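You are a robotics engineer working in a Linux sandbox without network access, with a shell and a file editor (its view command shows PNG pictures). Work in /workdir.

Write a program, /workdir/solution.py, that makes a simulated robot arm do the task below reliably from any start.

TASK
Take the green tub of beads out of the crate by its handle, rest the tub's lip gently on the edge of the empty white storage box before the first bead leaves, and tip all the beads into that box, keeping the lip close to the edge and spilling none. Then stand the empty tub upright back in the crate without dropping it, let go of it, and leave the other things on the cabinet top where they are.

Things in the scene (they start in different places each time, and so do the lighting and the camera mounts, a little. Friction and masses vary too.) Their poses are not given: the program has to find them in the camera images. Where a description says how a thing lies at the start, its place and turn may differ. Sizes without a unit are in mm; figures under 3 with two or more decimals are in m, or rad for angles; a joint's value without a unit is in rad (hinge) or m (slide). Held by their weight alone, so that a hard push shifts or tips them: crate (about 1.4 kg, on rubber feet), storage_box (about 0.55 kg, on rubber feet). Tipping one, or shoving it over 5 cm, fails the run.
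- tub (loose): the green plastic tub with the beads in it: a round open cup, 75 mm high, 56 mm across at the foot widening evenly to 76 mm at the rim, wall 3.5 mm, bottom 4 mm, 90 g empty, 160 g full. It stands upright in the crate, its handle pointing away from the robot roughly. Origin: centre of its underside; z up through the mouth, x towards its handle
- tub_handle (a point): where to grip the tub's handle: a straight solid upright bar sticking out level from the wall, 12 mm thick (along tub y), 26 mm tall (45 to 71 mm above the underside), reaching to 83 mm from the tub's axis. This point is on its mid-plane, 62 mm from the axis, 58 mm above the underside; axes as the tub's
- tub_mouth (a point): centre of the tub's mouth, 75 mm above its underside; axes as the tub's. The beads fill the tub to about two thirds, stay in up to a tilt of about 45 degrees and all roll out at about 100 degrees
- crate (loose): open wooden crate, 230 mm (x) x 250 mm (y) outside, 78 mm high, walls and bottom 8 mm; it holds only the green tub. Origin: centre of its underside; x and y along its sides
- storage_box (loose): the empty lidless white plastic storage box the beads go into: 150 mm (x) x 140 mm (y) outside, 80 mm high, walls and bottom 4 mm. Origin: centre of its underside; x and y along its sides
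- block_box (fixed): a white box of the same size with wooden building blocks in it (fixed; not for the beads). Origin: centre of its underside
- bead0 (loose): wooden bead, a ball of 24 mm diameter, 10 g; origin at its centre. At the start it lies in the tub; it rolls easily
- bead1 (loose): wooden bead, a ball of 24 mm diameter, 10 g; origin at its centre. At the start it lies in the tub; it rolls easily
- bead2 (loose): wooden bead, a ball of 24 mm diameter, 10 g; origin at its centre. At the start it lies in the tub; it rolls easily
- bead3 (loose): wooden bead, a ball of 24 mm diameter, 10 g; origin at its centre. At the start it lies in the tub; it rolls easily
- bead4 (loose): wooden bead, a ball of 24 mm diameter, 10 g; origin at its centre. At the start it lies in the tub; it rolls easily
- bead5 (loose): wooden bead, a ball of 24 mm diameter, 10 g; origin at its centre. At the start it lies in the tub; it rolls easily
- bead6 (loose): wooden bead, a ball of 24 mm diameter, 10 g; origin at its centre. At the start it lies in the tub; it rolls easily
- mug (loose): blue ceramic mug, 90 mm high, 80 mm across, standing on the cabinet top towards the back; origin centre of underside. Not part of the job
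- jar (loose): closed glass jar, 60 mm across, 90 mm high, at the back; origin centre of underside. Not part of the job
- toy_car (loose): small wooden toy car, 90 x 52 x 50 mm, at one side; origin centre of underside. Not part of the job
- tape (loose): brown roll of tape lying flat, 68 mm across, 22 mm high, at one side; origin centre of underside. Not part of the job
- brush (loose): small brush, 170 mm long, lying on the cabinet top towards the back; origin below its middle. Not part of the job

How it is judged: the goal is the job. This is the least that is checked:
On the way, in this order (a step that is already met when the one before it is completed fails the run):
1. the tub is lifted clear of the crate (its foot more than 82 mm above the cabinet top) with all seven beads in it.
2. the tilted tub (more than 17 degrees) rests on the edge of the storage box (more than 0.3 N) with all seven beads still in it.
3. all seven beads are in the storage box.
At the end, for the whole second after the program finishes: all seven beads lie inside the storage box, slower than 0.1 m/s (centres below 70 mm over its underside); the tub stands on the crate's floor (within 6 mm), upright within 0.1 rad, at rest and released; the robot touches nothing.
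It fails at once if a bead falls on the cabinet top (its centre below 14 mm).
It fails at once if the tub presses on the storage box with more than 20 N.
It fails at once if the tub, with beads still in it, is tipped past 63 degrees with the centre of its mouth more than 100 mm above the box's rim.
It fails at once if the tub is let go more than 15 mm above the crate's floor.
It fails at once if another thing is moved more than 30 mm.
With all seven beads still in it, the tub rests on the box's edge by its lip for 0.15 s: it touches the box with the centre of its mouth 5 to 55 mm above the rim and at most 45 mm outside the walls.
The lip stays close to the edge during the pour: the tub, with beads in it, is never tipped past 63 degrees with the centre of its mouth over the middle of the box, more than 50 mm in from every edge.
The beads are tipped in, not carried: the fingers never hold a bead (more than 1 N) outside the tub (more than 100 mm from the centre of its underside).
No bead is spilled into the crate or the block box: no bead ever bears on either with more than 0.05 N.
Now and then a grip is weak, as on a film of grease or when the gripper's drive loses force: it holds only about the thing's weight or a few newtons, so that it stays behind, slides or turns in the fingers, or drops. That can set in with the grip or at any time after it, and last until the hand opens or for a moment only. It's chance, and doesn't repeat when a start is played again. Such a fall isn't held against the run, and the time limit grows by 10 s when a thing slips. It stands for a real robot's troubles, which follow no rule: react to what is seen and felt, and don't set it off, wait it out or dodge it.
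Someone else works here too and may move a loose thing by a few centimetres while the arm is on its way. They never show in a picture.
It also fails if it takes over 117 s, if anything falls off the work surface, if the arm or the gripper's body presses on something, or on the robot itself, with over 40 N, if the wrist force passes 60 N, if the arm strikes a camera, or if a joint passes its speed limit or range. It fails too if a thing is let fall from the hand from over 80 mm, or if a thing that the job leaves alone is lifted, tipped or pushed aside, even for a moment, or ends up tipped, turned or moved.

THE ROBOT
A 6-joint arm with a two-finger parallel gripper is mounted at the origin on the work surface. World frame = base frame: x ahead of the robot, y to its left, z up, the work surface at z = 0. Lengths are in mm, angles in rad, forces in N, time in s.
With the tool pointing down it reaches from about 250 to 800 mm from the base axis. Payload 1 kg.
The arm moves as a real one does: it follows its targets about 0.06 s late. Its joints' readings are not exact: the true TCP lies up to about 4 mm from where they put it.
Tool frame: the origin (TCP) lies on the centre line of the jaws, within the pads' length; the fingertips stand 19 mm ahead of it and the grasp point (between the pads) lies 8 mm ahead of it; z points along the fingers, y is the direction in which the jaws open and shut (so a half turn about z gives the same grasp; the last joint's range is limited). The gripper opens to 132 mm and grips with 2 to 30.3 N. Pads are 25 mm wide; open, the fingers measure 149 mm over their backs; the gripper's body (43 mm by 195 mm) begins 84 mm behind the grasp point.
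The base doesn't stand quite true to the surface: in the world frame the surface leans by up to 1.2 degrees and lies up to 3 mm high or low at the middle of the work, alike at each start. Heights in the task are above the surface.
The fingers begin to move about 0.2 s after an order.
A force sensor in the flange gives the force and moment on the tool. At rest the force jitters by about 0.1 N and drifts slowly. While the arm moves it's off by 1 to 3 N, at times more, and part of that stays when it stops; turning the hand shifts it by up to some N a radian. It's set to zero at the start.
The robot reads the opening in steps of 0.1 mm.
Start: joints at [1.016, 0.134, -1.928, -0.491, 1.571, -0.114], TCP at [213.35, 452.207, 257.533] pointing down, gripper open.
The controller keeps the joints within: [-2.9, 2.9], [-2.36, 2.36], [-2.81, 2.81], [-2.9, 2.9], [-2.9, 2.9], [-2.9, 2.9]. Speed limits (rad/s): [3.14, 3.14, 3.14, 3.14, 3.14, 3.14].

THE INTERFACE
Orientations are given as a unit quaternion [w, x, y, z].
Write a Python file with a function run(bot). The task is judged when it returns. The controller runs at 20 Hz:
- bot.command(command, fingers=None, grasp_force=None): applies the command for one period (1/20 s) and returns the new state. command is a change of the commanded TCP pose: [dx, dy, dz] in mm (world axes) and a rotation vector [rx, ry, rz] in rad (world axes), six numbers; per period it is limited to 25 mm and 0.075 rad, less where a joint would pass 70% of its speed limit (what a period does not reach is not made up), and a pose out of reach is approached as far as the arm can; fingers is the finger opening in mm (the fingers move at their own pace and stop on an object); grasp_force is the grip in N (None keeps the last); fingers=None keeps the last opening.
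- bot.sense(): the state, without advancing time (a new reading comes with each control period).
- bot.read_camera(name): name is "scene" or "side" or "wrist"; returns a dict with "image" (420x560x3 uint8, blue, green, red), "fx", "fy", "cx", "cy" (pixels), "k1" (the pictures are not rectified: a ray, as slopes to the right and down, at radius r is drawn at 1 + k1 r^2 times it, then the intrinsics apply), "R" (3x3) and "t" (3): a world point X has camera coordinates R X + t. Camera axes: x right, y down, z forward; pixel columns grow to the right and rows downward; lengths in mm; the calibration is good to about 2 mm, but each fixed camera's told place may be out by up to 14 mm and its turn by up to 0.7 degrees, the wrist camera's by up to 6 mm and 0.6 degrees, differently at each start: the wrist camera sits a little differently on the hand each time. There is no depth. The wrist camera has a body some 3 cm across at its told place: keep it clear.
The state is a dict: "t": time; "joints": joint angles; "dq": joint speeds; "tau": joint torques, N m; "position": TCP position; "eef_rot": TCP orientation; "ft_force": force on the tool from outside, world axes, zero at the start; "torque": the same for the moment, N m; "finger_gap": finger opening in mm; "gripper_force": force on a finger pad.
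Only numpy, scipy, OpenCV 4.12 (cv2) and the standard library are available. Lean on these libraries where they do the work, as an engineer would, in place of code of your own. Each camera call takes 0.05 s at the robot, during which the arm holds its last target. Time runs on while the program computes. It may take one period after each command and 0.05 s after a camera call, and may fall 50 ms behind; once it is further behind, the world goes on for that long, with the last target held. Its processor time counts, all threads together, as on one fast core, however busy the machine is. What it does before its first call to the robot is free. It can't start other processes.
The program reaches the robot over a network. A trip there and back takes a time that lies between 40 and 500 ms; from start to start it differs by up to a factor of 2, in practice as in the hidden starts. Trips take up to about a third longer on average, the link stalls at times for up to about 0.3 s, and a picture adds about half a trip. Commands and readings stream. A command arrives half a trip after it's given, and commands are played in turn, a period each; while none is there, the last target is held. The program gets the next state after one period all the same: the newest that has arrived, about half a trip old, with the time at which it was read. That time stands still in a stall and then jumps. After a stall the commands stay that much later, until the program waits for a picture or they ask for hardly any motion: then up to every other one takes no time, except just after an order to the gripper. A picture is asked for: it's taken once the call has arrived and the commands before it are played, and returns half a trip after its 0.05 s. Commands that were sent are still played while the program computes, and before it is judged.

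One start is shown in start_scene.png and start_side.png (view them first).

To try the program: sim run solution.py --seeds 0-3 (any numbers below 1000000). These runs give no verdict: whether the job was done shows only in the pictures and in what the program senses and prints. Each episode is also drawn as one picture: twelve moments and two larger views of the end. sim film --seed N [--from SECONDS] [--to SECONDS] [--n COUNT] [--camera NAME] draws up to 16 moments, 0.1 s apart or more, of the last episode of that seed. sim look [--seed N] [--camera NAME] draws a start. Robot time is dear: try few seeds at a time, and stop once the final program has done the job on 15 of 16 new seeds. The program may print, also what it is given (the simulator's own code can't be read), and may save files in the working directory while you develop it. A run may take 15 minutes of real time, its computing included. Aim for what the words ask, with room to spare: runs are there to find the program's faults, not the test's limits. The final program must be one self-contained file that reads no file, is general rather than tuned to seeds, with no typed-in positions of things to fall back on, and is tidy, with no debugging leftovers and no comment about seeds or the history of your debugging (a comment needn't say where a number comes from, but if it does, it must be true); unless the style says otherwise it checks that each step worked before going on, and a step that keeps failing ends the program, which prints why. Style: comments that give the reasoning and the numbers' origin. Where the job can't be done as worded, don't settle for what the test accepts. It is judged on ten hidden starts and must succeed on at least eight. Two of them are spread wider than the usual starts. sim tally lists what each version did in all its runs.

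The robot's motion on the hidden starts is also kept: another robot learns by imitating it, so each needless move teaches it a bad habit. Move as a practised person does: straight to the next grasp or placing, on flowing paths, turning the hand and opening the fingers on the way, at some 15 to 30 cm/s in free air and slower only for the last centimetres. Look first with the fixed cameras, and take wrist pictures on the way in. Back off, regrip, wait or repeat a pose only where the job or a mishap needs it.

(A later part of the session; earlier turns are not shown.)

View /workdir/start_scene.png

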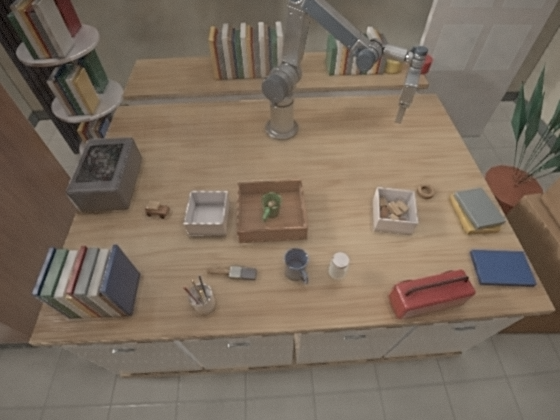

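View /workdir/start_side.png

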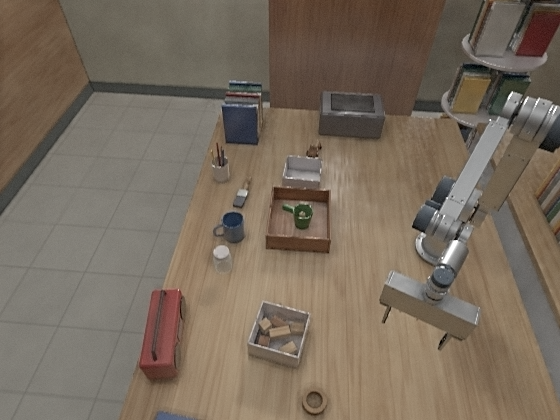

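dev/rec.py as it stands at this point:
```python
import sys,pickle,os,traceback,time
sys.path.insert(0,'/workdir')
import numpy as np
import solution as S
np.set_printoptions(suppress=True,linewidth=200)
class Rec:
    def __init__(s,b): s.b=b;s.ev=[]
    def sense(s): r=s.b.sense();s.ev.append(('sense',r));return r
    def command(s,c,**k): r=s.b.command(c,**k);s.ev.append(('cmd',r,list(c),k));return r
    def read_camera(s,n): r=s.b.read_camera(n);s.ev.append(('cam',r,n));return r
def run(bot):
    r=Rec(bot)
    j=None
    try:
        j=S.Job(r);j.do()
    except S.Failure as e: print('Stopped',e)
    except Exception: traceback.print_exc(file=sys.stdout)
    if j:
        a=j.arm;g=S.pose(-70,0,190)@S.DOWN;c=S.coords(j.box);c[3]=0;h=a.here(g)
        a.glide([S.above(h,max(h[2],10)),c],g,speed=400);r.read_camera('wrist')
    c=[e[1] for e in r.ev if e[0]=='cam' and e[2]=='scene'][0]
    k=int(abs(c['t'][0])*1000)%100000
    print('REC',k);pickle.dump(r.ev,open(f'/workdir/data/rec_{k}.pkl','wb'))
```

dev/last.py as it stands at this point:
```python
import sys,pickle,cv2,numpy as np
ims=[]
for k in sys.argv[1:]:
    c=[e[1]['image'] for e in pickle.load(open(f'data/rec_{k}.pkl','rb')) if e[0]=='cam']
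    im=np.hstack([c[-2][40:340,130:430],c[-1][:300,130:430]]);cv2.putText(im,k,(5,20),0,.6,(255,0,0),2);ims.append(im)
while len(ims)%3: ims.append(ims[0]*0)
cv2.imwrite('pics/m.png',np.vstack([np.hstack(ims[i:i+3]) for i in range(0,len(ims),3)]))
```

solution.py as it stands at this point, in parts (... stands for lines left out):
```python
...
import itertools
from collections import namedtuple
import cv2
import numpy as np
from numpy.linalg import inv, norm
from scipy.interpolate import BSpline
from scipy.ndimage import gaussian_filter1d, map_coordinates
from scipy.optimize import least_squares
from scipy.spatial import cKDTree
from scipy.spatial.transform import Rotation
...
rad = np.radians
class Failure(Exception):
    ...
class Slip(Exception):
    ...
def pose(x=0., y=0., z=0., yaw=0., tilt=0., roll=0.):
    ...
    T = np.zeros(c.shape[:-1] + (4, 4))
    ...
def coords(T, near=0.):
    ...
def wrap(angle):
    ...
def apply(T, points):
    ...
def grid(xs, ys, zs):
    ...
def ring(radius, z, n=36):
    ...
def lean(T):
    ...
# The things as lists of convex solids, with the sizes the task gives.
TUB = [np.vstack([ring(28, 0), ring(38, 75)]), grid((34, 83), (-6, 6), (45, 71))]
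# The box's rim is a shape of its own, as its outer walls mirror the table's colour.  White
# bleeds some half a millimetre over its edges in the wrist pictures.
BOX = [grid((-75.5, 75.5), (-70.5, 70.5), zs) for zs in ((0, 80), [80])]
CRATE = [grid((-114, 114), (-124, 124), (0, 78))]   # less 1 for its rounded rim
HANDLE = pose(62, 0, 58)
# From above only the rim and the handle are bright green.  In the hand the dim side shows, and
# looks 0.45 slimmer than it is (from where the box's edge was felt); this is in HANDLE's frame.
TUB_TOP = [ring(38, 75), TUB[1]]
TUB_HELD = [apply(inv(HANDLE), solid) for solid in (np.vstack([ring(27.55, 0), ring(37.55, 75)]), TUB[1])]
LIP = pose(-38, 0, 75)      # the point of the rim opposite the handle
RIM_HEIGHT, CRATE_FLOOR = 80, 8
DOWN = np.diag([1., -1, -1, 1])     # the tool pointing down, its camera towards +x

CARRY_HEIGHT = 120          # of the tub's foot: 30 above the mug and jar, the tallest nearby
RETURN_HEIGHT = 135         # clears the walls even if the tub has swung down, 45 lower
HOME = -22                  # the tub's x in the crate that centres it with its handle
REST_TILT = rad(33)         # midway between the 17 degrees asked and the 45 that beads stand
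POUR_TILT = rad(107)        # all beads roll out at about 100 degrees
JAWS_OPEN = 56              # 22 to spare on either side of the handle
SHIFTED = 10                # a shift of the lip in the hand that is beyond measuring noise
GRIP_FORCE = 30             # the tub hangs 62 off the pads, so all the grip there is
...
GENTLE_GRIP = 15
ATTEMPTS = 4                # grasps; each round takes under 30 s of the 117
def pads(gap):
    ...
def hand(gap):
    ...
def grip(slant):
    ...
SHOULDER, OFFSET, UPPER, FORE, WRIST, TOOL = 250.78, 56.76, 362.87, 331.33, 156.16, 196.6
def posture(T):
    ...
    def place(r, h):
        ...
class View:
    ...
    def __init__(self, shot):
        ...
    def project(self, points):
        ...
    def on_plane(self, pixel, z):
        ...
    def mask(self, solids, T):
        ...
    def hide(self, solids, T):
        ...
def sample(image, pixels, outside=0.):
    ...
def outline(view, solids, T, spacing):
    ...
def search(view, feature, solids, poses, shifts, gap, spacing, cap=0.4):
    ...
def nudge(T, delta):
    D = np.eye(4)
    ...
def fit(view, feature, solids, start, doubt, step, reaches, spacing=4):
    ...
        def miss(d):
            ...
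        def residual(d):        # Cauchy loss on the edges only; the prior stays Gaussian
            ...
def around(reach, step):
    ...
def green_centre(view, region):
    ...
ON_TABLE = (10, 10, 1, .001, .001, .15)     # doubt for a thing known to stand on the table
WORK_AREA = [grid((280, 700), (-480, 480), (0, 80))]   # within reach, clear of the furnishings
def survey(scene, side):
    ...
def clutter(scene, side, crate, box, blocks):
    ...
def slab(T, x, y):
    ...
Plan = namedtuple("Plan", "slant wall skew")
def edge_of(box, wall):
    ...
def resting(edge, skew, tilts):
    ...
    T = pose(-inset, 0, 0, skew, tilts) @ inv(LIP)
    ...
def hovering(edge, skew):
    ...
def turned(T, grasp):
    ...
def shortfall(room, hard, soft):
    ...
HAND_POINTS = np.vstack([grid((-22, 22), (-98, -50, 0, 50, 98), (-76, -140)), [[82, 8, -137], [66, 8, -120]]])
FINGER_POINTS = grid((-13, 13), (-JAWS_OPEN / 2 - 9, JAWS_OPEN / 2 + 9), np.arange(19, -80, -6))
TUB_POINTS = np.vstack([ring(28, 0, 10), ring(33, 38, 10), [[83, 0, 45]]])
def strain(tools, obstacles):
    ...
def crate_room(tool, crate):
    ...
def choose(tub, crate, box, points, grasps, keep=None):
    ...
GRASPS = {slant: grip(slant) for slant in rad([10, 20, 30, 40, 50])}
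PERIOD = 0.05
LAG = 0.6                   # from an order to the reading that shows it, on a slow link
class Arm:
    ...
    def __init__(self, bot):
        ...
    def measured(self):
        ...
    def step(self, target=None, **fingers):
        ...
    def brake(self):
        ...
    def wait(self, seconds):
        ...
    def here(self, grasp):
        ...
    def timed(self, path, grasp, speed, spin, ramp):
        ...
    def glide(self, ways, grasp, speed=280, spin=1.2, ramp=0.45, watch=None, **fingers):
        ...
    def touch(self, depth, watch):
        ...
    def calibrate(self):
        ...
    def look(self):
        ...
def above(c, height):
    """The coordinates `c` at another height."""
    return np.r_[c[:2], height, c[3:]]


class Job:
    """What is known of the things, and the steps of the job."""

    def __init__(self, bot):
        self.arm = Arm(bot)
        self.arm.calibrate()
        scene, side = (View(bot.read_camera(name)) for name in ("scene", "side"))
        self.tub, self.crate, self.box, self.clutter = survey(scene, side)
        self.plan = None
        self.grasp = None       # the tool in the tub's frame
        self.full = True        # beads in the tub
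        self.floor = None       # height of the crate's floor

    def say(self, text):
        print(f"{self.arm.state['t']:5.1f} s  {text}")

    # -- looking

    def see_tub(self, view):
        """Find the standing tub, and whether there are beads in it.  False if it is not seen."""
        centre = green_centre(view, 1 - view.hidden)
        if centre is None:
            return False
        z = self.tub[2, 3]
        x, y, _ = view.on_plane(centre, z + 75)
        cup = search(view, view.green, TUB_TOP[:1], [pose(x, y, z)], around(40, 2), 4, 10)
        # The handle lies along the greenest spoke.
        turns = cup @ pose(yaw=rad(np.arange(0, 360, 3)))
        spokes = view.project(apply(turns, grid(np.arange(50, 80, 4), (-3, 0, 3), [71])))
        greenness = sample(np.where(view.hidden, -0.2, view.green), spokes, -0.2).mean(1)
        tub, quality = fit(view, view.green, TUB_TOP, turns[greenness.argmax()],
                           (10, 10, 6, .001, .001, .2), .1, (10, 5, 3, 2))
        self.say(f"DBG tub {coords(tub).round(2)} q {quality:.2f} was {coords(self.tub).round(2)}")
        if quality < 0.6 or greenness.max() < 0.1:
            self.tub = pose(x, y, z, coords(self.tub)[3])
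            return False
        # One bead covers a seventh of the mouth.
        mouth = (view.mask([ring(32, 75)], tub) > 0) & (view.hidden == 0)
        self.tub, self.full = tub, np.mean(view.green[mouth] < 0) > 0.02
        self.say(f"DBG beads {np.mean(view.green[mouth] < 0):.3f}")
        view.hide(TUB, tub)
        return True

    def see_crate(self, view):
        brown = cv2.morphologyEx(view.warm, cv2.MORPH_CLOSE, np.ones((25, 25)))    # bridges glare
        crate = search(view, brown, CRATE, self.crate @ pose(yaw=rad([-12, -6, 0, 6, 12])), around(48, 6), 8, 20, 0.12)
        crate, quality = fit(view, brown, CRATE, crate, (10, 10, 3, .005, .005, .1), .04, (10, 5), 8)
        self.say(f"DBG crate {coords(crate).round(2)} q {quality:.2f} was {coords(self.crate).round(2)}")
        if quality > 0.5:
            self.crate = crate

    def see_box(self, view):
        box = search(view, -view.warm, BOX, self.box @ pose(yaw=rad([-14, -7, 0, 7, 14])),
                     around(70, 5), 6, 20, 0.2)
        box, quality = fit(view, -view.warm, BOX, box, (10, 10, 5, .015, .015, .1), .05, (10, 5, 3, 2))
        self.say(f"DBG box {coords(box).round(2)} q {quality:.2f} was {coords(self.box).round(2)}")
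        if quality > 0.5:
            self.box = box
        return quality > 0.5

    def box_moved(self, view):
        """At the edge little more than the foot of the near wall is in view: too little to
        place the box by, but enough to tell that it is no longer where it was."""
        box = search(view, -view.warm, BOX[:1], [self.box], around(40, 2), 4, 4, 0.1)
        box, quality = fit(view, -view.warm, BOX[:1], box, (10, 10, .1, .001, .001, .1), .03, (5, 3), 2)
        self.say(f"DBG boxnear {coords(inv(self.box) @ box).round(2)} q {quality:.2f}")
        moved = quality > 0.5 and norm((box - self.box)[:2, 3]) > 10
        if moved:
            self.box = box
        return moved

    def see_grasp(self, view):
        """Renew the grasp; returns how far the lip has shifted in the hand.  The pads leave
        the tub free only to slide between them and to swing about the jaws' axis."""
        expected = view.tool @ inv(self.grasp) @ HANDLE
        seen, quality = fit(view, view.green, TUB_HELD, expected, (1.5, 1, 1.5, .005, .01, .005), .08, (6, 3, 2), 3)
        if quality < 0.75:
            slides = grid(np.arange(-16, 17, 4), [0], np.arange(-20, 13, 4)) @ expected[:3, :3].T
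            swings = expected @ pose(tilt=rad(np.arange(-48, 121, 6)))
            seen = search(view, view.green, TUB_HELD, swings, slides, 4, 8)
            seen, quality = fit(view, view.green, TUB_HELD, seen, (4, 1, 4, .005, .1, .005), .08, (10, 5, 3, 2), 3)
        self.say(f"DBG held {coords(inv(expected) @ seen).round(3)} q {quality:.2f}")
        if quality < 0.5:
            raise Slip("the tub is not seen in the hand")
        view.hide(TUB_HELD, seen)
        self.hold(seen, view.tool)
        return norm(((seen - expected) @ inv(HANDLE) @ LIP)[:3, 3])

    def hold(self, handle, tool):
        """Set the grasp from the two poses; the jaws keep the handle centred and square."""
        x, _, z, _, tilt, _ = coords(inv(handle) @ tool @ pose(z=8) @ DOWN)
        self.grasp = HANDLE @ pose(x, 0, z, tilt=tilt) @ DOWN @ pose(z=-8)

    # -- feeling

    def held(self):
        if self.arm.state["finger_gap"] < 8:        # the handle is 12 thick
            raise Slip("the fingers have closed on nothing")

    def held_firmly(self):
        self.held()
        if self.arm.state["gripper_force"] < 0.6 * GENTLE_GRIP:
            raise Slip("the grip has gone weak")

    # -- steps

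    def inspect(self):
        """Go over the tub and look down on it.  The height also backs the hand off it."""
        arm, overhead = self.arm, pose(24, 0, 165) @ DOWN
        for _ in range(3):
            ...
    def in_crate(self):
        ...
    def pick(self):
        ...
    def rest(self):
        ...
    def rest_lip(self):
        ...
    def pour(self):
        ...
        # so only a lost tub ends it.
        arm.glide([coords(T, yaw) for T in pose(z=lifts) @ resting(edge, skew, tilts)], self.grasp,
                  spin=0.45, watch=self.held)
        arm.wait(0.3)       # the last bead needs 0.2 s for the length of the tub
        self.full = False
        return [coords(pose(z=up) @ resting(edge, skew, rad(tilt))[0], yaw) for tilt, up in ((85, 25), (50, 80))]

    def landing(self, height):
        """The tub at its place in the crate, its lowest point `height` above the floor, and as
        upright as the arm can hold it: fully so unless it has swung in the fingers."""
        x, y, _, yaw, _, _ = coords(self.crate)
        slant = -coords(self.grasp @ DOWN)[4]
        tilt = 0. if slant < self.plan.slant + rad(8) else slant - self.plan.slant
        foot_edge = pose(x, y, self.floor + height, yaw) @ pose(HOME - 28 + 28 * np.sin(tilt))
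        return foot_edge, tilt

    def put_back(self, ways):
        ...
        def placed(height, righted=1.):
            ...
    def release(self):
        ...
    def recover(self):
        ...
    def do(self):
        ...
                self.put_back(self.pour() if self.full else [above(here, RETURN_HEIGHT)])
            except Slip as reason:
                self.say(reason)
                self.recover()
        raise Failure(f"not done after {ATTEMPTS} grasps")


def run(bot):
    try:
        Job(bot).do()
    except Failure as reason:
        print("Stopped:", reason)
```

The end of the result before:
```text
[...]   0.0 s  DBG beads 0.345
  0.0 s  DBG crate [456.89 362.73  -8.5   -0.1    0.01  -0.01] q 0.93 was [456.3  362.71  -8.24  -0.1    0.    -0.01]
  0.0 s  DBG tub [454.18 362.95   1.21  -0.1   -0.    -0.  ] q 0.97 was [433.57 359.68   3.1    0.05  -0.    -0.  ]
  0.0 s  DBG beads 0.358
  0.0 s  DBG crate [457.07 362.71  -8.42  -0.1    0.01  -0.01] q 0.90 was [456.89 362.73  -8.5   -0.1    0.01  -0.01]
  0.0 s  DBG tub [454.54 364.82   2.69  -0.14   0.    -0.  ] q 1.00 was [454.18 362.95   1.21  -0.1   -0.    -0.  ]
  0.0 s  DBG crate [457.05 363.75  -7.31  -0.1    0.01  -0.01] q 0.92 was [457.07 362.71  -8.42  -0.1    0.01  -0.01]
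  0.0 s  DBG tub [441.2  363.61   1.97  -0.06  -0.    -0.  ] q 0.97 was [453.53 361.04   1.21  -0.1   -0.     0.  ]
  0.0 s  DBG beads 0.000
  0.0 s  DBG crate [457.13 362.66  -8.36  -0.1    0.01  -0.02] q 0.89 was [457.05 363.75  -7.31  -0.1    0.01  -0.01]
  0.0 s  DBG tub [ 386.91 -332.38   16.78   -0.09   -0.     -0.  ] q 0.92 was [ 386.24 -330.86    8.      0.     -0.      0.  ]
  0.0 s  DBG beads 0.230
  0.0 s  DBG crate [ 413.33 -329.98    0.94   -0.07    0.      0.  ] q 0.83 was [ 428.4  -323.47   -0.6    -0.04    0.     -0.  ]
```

```bash
cd /workdir; python3 - <<'E'
s=open('solution.py').read()
def rep(a,b,n=1):
    global s
    assert s.count(a)>=1,a
    s=s.replace(a,b)
rep('''# From above only the rim and the handle are bright green.  In the hand the dim side shows, and
# looks 0.45 slimmer than it is (from where the box's edge was felt); this is in HANDLE's frame.
TUB_TOP = [ring(38, 75), TUB[1]]
''','''# From above only the rim and the handle are bright green, and they look a little too large.
TUB_TOP = [ring(38.3, 75), TUB[1]]
# In the hand the dim side shows, which looks 0.45 too slim, to judge by where the box's edge
# is then felt.  This model is in the handle's frame, about which the tub can swing.
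''')
rep("np.where(view.hidden, -0.2, view.green), spokes, -0.2)","np.where(view.hidden, 0, view.green), spokes)")
rep('''        if quality < 0.6 or greenness.max() < 0.1:
            self.tub = pose(x, y, z, coords(self.tub)[3])
''','''        if quality < 0.6 or greenness.max() < 0.1:
            self.tub = turns[greenness.argmax()]    # the best guess, to look again from
''')
a=s.index("    def landing(");b=s.index("def run(bot)")
s=s[:a]+'''    def swing(self):
        """How far the tub has swung down in the fingers."""
        return -coords(self.grasp @ DOWN)[4] - self.plan.slant

    def placed(self, height, tilt):
        """The tub at its place in the crate, tilted about the edge of its foot, which is
        `height` above the floor.  A tilted tub needs more room on the side of its mouth."""
        x, y, _, yaw, _, _ = coords(self.crate)
        shift = 28 * np.sin(max(self.swing(), 0))
        return pose(x, y, self.floor + height, yaw) @ pose(HOME - 28 + shift, tilt=tilt) @ pose(28)

    def put_back(self, ways):
        """Go by `ways` to the crate, stand the tub in it and let go."""
        arm = self.arm

        def tilt():     # the hand can make up for a small swing only
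            return self.swing() if self.swing() > rad(10) else 0.

        goal = coords(self.placed(RETURN_HEIGHT - CRATE_FLOOR - 40 * np.sin(tilt()), tilt()))
        via = ways[-1] + 0.4 * (goal - ways[-1])
        via[2], via[4] = goal[2] + 10, goal[4]
        arm.glide([*ways, via, goal], self.grasp, watch=self.held, grasp_force=GRIP_FORCE)
        view = arm.look()
        self.see_grasp(view)
        self.see_crate(view)
        arm.glide([coords(self.placed(h, tilt())) for h in (60, 4)], self.grasp, 200, watch=self.held)
        onset = arm.touch(20, self.held)
        if onset is None:
            raise Failure("the crate's floor is not felt")
        self.say(f"DBG floor {onset - (self.placed(0, tilt()) @ self.grasp)[2, 3]:.1f} tilt {tilt():.2f}")
        if tilt():
            # With a light grip the pads are a hinge: lead the handle round the foot's edge.
            arc = np.array([(self.placed(0, t) @ self.grasp @ pose(z=8))[:3, 3] for t in np.linspace(tilt(), 0, 8)])
            arc = np.minimum(arc - arc[0], [np.inf, np.inf, 0])     # never up, off the floor
            arm.glide(arm.here(self.grasp) + np.pad(arc[1:], ((0, 0), (0, 3))), self.grasp, 60, grasp_force=5)
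        self.tub = self.placed(0, 0)
        self.release()

    def release(self):
        self.arm.step(fingers=JAWS_OPEN)
        self.arm.wait(0.35)     # the fingers start 0.2 s after the order

    def carry(self):
        """With the tub in hand: pour if need be, and put it back.  After a slip the job goes
        on if the grip is sound again; if not, the tub is set down for a new grip."""
        arm, sound = self.arm, True
        for slips in range(3):
            try:
                here = arm.here(self.grasp)
                self.put_back(self.pour() if self.full and sound else [above(here, max(here[2], RETURN_HEIGHT))])
                return
            except Slip as reason:
                self.say(reason)
            arm.brake()
            try:
                self.see_grasp(arm.look())
                self.held()
            except Slip:
                self.say("the tub has fallen: looking for it")
                x, y, _, yaw, _, _ = arm.here(self.grasp)
                self.tub = pose(x, y, self.floor, yaw)
                return
            # Half the handle's height off its middle, the pads still cover half of it.
            slid = norm((inv(HANDLE) @ self.grasp @ pose(z=8))[:3, 3])
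            sound = slips == 0 and self.firm() and slid < 13 and abs(self.swing()) < rad(15)
            self.say("the grip is sound again" if sound else "setting the tub down in the crate")
        raise Failure("the tub keeps slipping")

    def do(self):
        self.inspect()
        for _ in range(ATTEMPTS):
            if self.pick():
                self.carry()
            self.inspect()
            if not self.full and self.in_crate():
                self.say("done: the tub stands empty in the crate")
                return
        raise Failure(f"not done after {ATTEMPTS} grasps")


'''+s[b:]
a=s.index("    def held_firmly");b=s.index("    # -- steps")
s=s[:a]+'''    def firm(self):
        return self.arm.state["gripper_force"] > 0.6 * GENTLE_GRIP

    def held_firmly(self):
        self.held()
        if not self.firm():
            raise Slip("the grip has gone weak")

'''+s[b:]
open('solution.py','w').write(s)
E
cat > dev/go.sh <<'E'
cd /workdir; sim run ${2:-dev/rec.py} --seeds $1 > dev/out.txt; grep -v drawn dev/out.txt | sed 's/(forces smoothed.*limit)//'; python3 dev/last.py $(grep REC dev/out.txt | awk '{print $2}')
E
bash dev/go.sh 12-16
```

View /workdir/pics/m.png

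```text
seed 12: ran (33.66 s, 0.3 s of it while the program computed)
  peaks : {'wrist_N': 9.14, 'joint_speed': 0.46}
  printed:
      5.7 s  DBG tub [ 385.92 -332.31   15.25   -0.09   -0.     -0.  ] q 0.97 was [ 386.24 -330.86    8.      0.     -0.      0.  ]
      5.7 s  DBG beads 0.239
      5.7 s  DBG crate [ 413.53 -329.78    0.96   -0.07    0.     -0.  ] q 0.82 was [ 428.08 -324.92   -0.6    -0.04    0.     -0.  ]
      5.7 s  DBG 40 1 0
      8.8 s  DBG held [-0.804 -1.043 -0.976  0.001  0.016 -0.003] q 0.90
     11.4 s  DBG held [-0.289  1.011 -0.416 -0.001 -0.015 -0.006] q 0.94
     11.4 s  DBG box [ 518.   -117.94    1.58   -0.08    0.     -0.02] q 1.00 was [ 527.93 -115.23    0.23   -0.09   -0.     -0.  ]
     11.4 s  DBG 40 1 0
     13.4 s  DBG held [-1.255 -0.239  0.044 -0.     0.016  0.005] q 0.96
     13.4 s  DBG boxnear [-0.07 -0.18 -0.03 -0.    0.   -0.  ] q 0.91
    DBG   peak 6.3 end 5.4
     16.8 s  the lip rests on the edge, -1.6 mm from where it was seen
     24.0 s  DBG held [-0.109  2.049 -0.415 -0.003 -0.01  -0.023] q 0.83
     24.0 s  DBG crate [ 403.08 -333.76   -4.62   -0.08    0.01   -0.  ] q 0.74 was [ 413.53 -329.78    0.96   -0.07    0.     -0.  ]
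    DBG   peak 9.7 end 9.7
     28.4 s  DBG floor -1.9 tilt 0.00
     30.4 s  DBG tub [ 382.92 -330.77   15.2    -0.05   -0.     -0.  ] q 0.98 was [ 381.31 -331.95   15.25   -0.08   -0.      0.  ]
     30.4 s  DBG beads 0.000
     30.4 s  DBG crate [ 418.78 -330.16    1.28   -0.07    0.01    0.  ] q 0.76 was [ 403.08 -333.76   -4.62   -0.08    0.01   -0.  ]
     30.4 s  done: the tub stands empty in the crate
    REC 23128
seed 13: ran (30.89 s, 0.32 s of it while the program computed)
  peaks : {'wrist_N': 6.31, 'joint_speed': 0.54}; upsets: ['storage_box was moved 32 mm at 2.6 s']
  printed:
      4.6 s  DBG tub [ 462.52 -171.28   10.1    -0.04   -0.     -0.  ] q 0.99 was [ 451.9  -165.93    8.      0.     -0.      0.  ]
      4.6 s  DBG beads 0.334
      4.6 s  DBG crate [ 487.52 -179.31   -3.25   -0.06   -0.01   -0.01] q 0.62 was [ 493.11 -174.     -0.79   -0.07    0.     -0.  ]
      4.6 s  DBG 50 0 -13
      7.7 s  DBG held [ 3.056 -0.816  7.674  0.001  0.078 -0.002] q 0.86
      9.9 s  DBG held [-5.065 -0.47  -3.814  0.001 -0.034 -0.007] q 1.02
      9.9 s  DBG box [409.7  109.86  -4.41  -0.1    0.01  -0.02] q 0.99 was [441.47 135.72   0.39  -0.1   -0.    -0.  ]
      9.9 s  DBG 50 0 -13
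     11.8 s  DBG held [-1.177 -0.502 -1.823  0.001 -0.021 -0.008] q 0.98
     11.8 s  DBG boxnear [-0.34  0.41  0.09 -0.01  0.   -0.  ] q 0.97
    DBG   peak 2.3 end 2.3
     14.8 s  the lip rests on the edge, -1.8 mm from where it was seen
     21.9 s  DBG held [-1.721 -0.112 -1.831  0.001 -0.025 -0.01 ] q 0.98
     21.9 s  DBG crate [ 476.85 -181.53   -6.36   -0.06    0.01   -0.01] q 0.94 was [ 487.52 -179.31   -3.25   -0.06   -0.01   -0.01]
    DBG   peak 7.0 end 6.7
     25.5 s  DBG floor 0.0 tilt 0.00
     27.7 s  DBG tub [ 459.17 -180.07   10.53   -0.06   -0.     -0.  ] q 0.99 was [ 454.89 -180.3    10.1    -0.06   -0.      0.  ]
     27.7 s  DBG beads 0.000
     27.7 s  DBG crate [ 488.27 -181.7    -9.26   -0.05    0.01   -0.01] q 0.75 was [ 476.85 -181.53   -6.36   -0.06    0.01   -0.01]
     27.7 s  done: the tub stands empty in the crate
    REC 25849
seed 14: ran (32.81 s, 0.24 s of it while the program computed)
  peaks : {'wrist_N': 9.13, 'joint_speed': 0.54}
  printed:
      4.7 s  DBG tub [ 464.78 -103.85   11.09    0.19   -0.     -0.  ] q 0.96 was [456.57 -92.99   8.     0.17  -0.     0.  ]
      4.7 s  DBG beads 0.226
      4.7 s  DBG crate [ 489.67 -100.18   -3.87    0.07    0.01   -0.  ] q 0.84 was [495.66 -95.91  -0.84   0.05   0.     0.  ]
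      4.7 s  DBG 40 0 0
      7.9 s  DBG held [-1.858 -1.294 -2.803  0.002  0.001  0.004] q 0.97
     10.2 s  DBG held [-1.059 -0.339  0.527  0.001  0.007 -0.003] q 0.83
     10.2 s  DBG box [ 428.77 -359.3     4.94    0.03    0.01   -0.02] q 0.95 was [ 436.44 -360.52    0.07    0.06   -0.     -0.  ]
     10.2 s  DBG 40 0 0
     12.1 s  DBG held [ 0.052 -0.087  0.429 -0.     0.003 -0.004] q 1.01
     12.1 s  DBG boxnear [-0.5   0.04  0.01  0.    0.    0.  ] q 0.69
    DBG   peak 5.1 end 4.8
     16.2 s  the lip rests on the edge, -2.7 mm from where it was seen
     23.1 s  DBG held [ 0.913  0.225 -0.282  0.    -0.009 -0.004] q 0.96
     23.1 s  DBG crate [ 478.06 -104.85   -9.39    0.06    0.01   -0.01] q 0.90 was [ 489.67 -100.18   -3.87    0.07    0.01   -0.  ]
    DBG   peak 9.6 end 9.4
     27.5 s  DBG floor -1.9 tilt 0.00
     29.5 s  DBG tub [ 456.89 -104.88   10.71    0.06   -0.     -0.  ] q 1.01 was [ 456.11 -106.24   11.09    0.06   -0.      0.  ]
     29.5 s  DBG beads 0.000
     29.5 s  DBG crate [ 491.72 -103.61  -11.08    0.07    0.01   -0.01] q 0.78 was [ 478.06 -104.85   -9.39    0.06    0.01   -0.01]
     29.5 s  done: the tub stands empty in the crate
    REC 25627
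seed 15: ran (33.84 s, 0.53 s of it while the program computed)
  peaks : {'wrist_N': 5.03, 'joint_speed': 0.54}
  printed:
      3.3 s  DBG tub [430.53 241.02   1.56  -0.19  -0.    -0.  ] q 1.00 was [429.9  248.08   8.    -0.17  -0.     0.  ]
      3.3 s  DBG beads 0.367
      3.3 s  DBG crate [444.37 247.72  -4.4   -0.1    0.01  -0.01] q 0.73 was [449.66 232.66   0.11  -0.1    0.    -0.  ]
      3.3 s  DBG 40 0 13
      6.2 s  DBG held [-0.67  -1.144 -0.428  0.001 -0.01   0.008] q 1.00
      9.0 s  DBG held [-1.189  0.686  1.001 -0.001  0.016 -0.009] q 0.62
      9.0 s  DBG box [ 498.74 -178.72    2.79   -0.04    0.     -0.02] q 0.96 was [ 499.77 -176.54    0.36   -0.05   -0.     -0.  ]
      9.0 s  DBG 40 0 13
      9.8 s  the grip has gone weak
     10.6 s  DBG held [-0.88   0.421 -0.27  -0.002  0.204 -0.001] q 0.98
     10.6 s  the grip is sound again
     12.2 s  DBG held [-2.     1.01  -4.568 -0.    -0.049 -0.01 ] q 0.73
     12.2 s  DBG box [ 498.   -178.74    3.01   -0.04   -0.     -0.02] q 0.96 was [ 498.74 -178.72    2.79   -0.04    0.     -0.02]
     12.2 s  DBG 40 0 13
     14.1 s  DBG held [ 2.1   -0.153  3.444 -0.002  0.034  0.005] q 0.97
     14.1 s  DBG boxnear [-0.09  0.38  0.03 -0.    0.    0.  ] q 0.76
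    DBG   peak 3.2 end 3.2
     17.5 s  the lip rests on the edge, +2.0 mm from where it was seen
     24.6 s  DBG held [ 0.682 -0.294  0.676  0.    -0.003  0.002] q 1.00
     24.6 s  DBG crate [434.65 249.23 -15.92  -0.1    0.    -0.01] q 0.97 was [444.37 247.72  -4.4   -0.1    0.01  -0.01]
    DBG   peak 5.5 end 5.3
     27.7 s  DBG floor 0.7 tilt 0.19
     30.4 s  DBG tub [413.77 253.13   2.51  -0.1   -0.     0.  ] q 1.01 was [417.99 250.95   1.56  -0.1   -0.     0.  ]
     30.4 s  DBG beads 0.000
     30.4 s  DBG crate [446.58 248.24 -18.05  -0.1   -0.    -0.01] q 0.67 was [434.65 249.23 -15.92  -0.1    0.    -0.01]
     30.4 s  done: the tub stands empty in the crate
    REC 47028
seed 16: ran (31.9 s, 0.33 s of it while the program computed)
  peaks : {'wrist_N': 5.78, 'joint_speed': 0.55}; upsets: ['storage_box was moved 20 mm at 3.1 s']
  printed:
      4.9 s  DBG tub [ 364.56 -356.91   13.38    0.1    -0.     -0.  ] q 0.97 was [ 368.85 -338.79    8.      0.     -0.      0.  ]
      4.9 s  DBG beads 0.400
      4.9 s  DBG crate [ 383.92 -365.04    1.12   -0.03    0.     -0.01] q 0.96 was [ 391.12 -361.86   -0.98   -0.02    0.      0.  ]
      4.9 s  DBG 40 0 26
      7.7 s  DBG held [-0.61  -0.991 -0.88   0.002 -0.008 -0.009] q 0.76
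     10.2 s  DBG held [-1.501 -0.777  0.167  0.001  0.006  0.005] q 0.70
     10.2 s  DBG box [476.92 -46.19   0.18   0.07   0.01  -0.02] q 0.99 was [466.16 -43.63   0.39   0.07  -0.    -0.  ]
     10.2 s  DBG 40 0 26
     12.0 s  DBG held [ 0.148  0.303  0.797 -0.001  0.01  -0.005] q 0.79
     12.0 s  DBG boxnear [-1.05  0.29  0.02 -0.   -0.   -0.  ] q 0.78
    DBG   peak 4.4 end 4.4
     16.3 s  the lip rests on the edge, -3.7 mm from where it was seen
     23.5 s  DBG held [ 1.116 -0.091 -1.309  0.    -0.025  0.003] q 0.55
     23.5 s  DBG crate [ 371.1  -368.72   -4.23   -0.04    0.01   -0.01] q 0.92 was [ 383.92 -365.04    1.12   -0.03    0.     -0.01]
    DBG   peak 6.1 end 5.9
     26.9 s  DBG floor 0.2 tilt 0.00
     28.8 s  DBG tub [ 350.21 -367.4    13.94   -0.04   -0.      0.  ] q 0.92 was [ 349.11 -367.83   13.38   -0.04   -0.      0.  ]
     28.8 s  DBG beads 0.000
     28.8 s  DBG crate [ 384.18 -364.52    0.65   -0.03    0.     -0.02] q 0.97 was [ 371.1  -368.72   -4.23   -0.04    0.01   -0.01]
     28.8 s  done: the tub stands empty in the crate
    REC 36828
5 run
```

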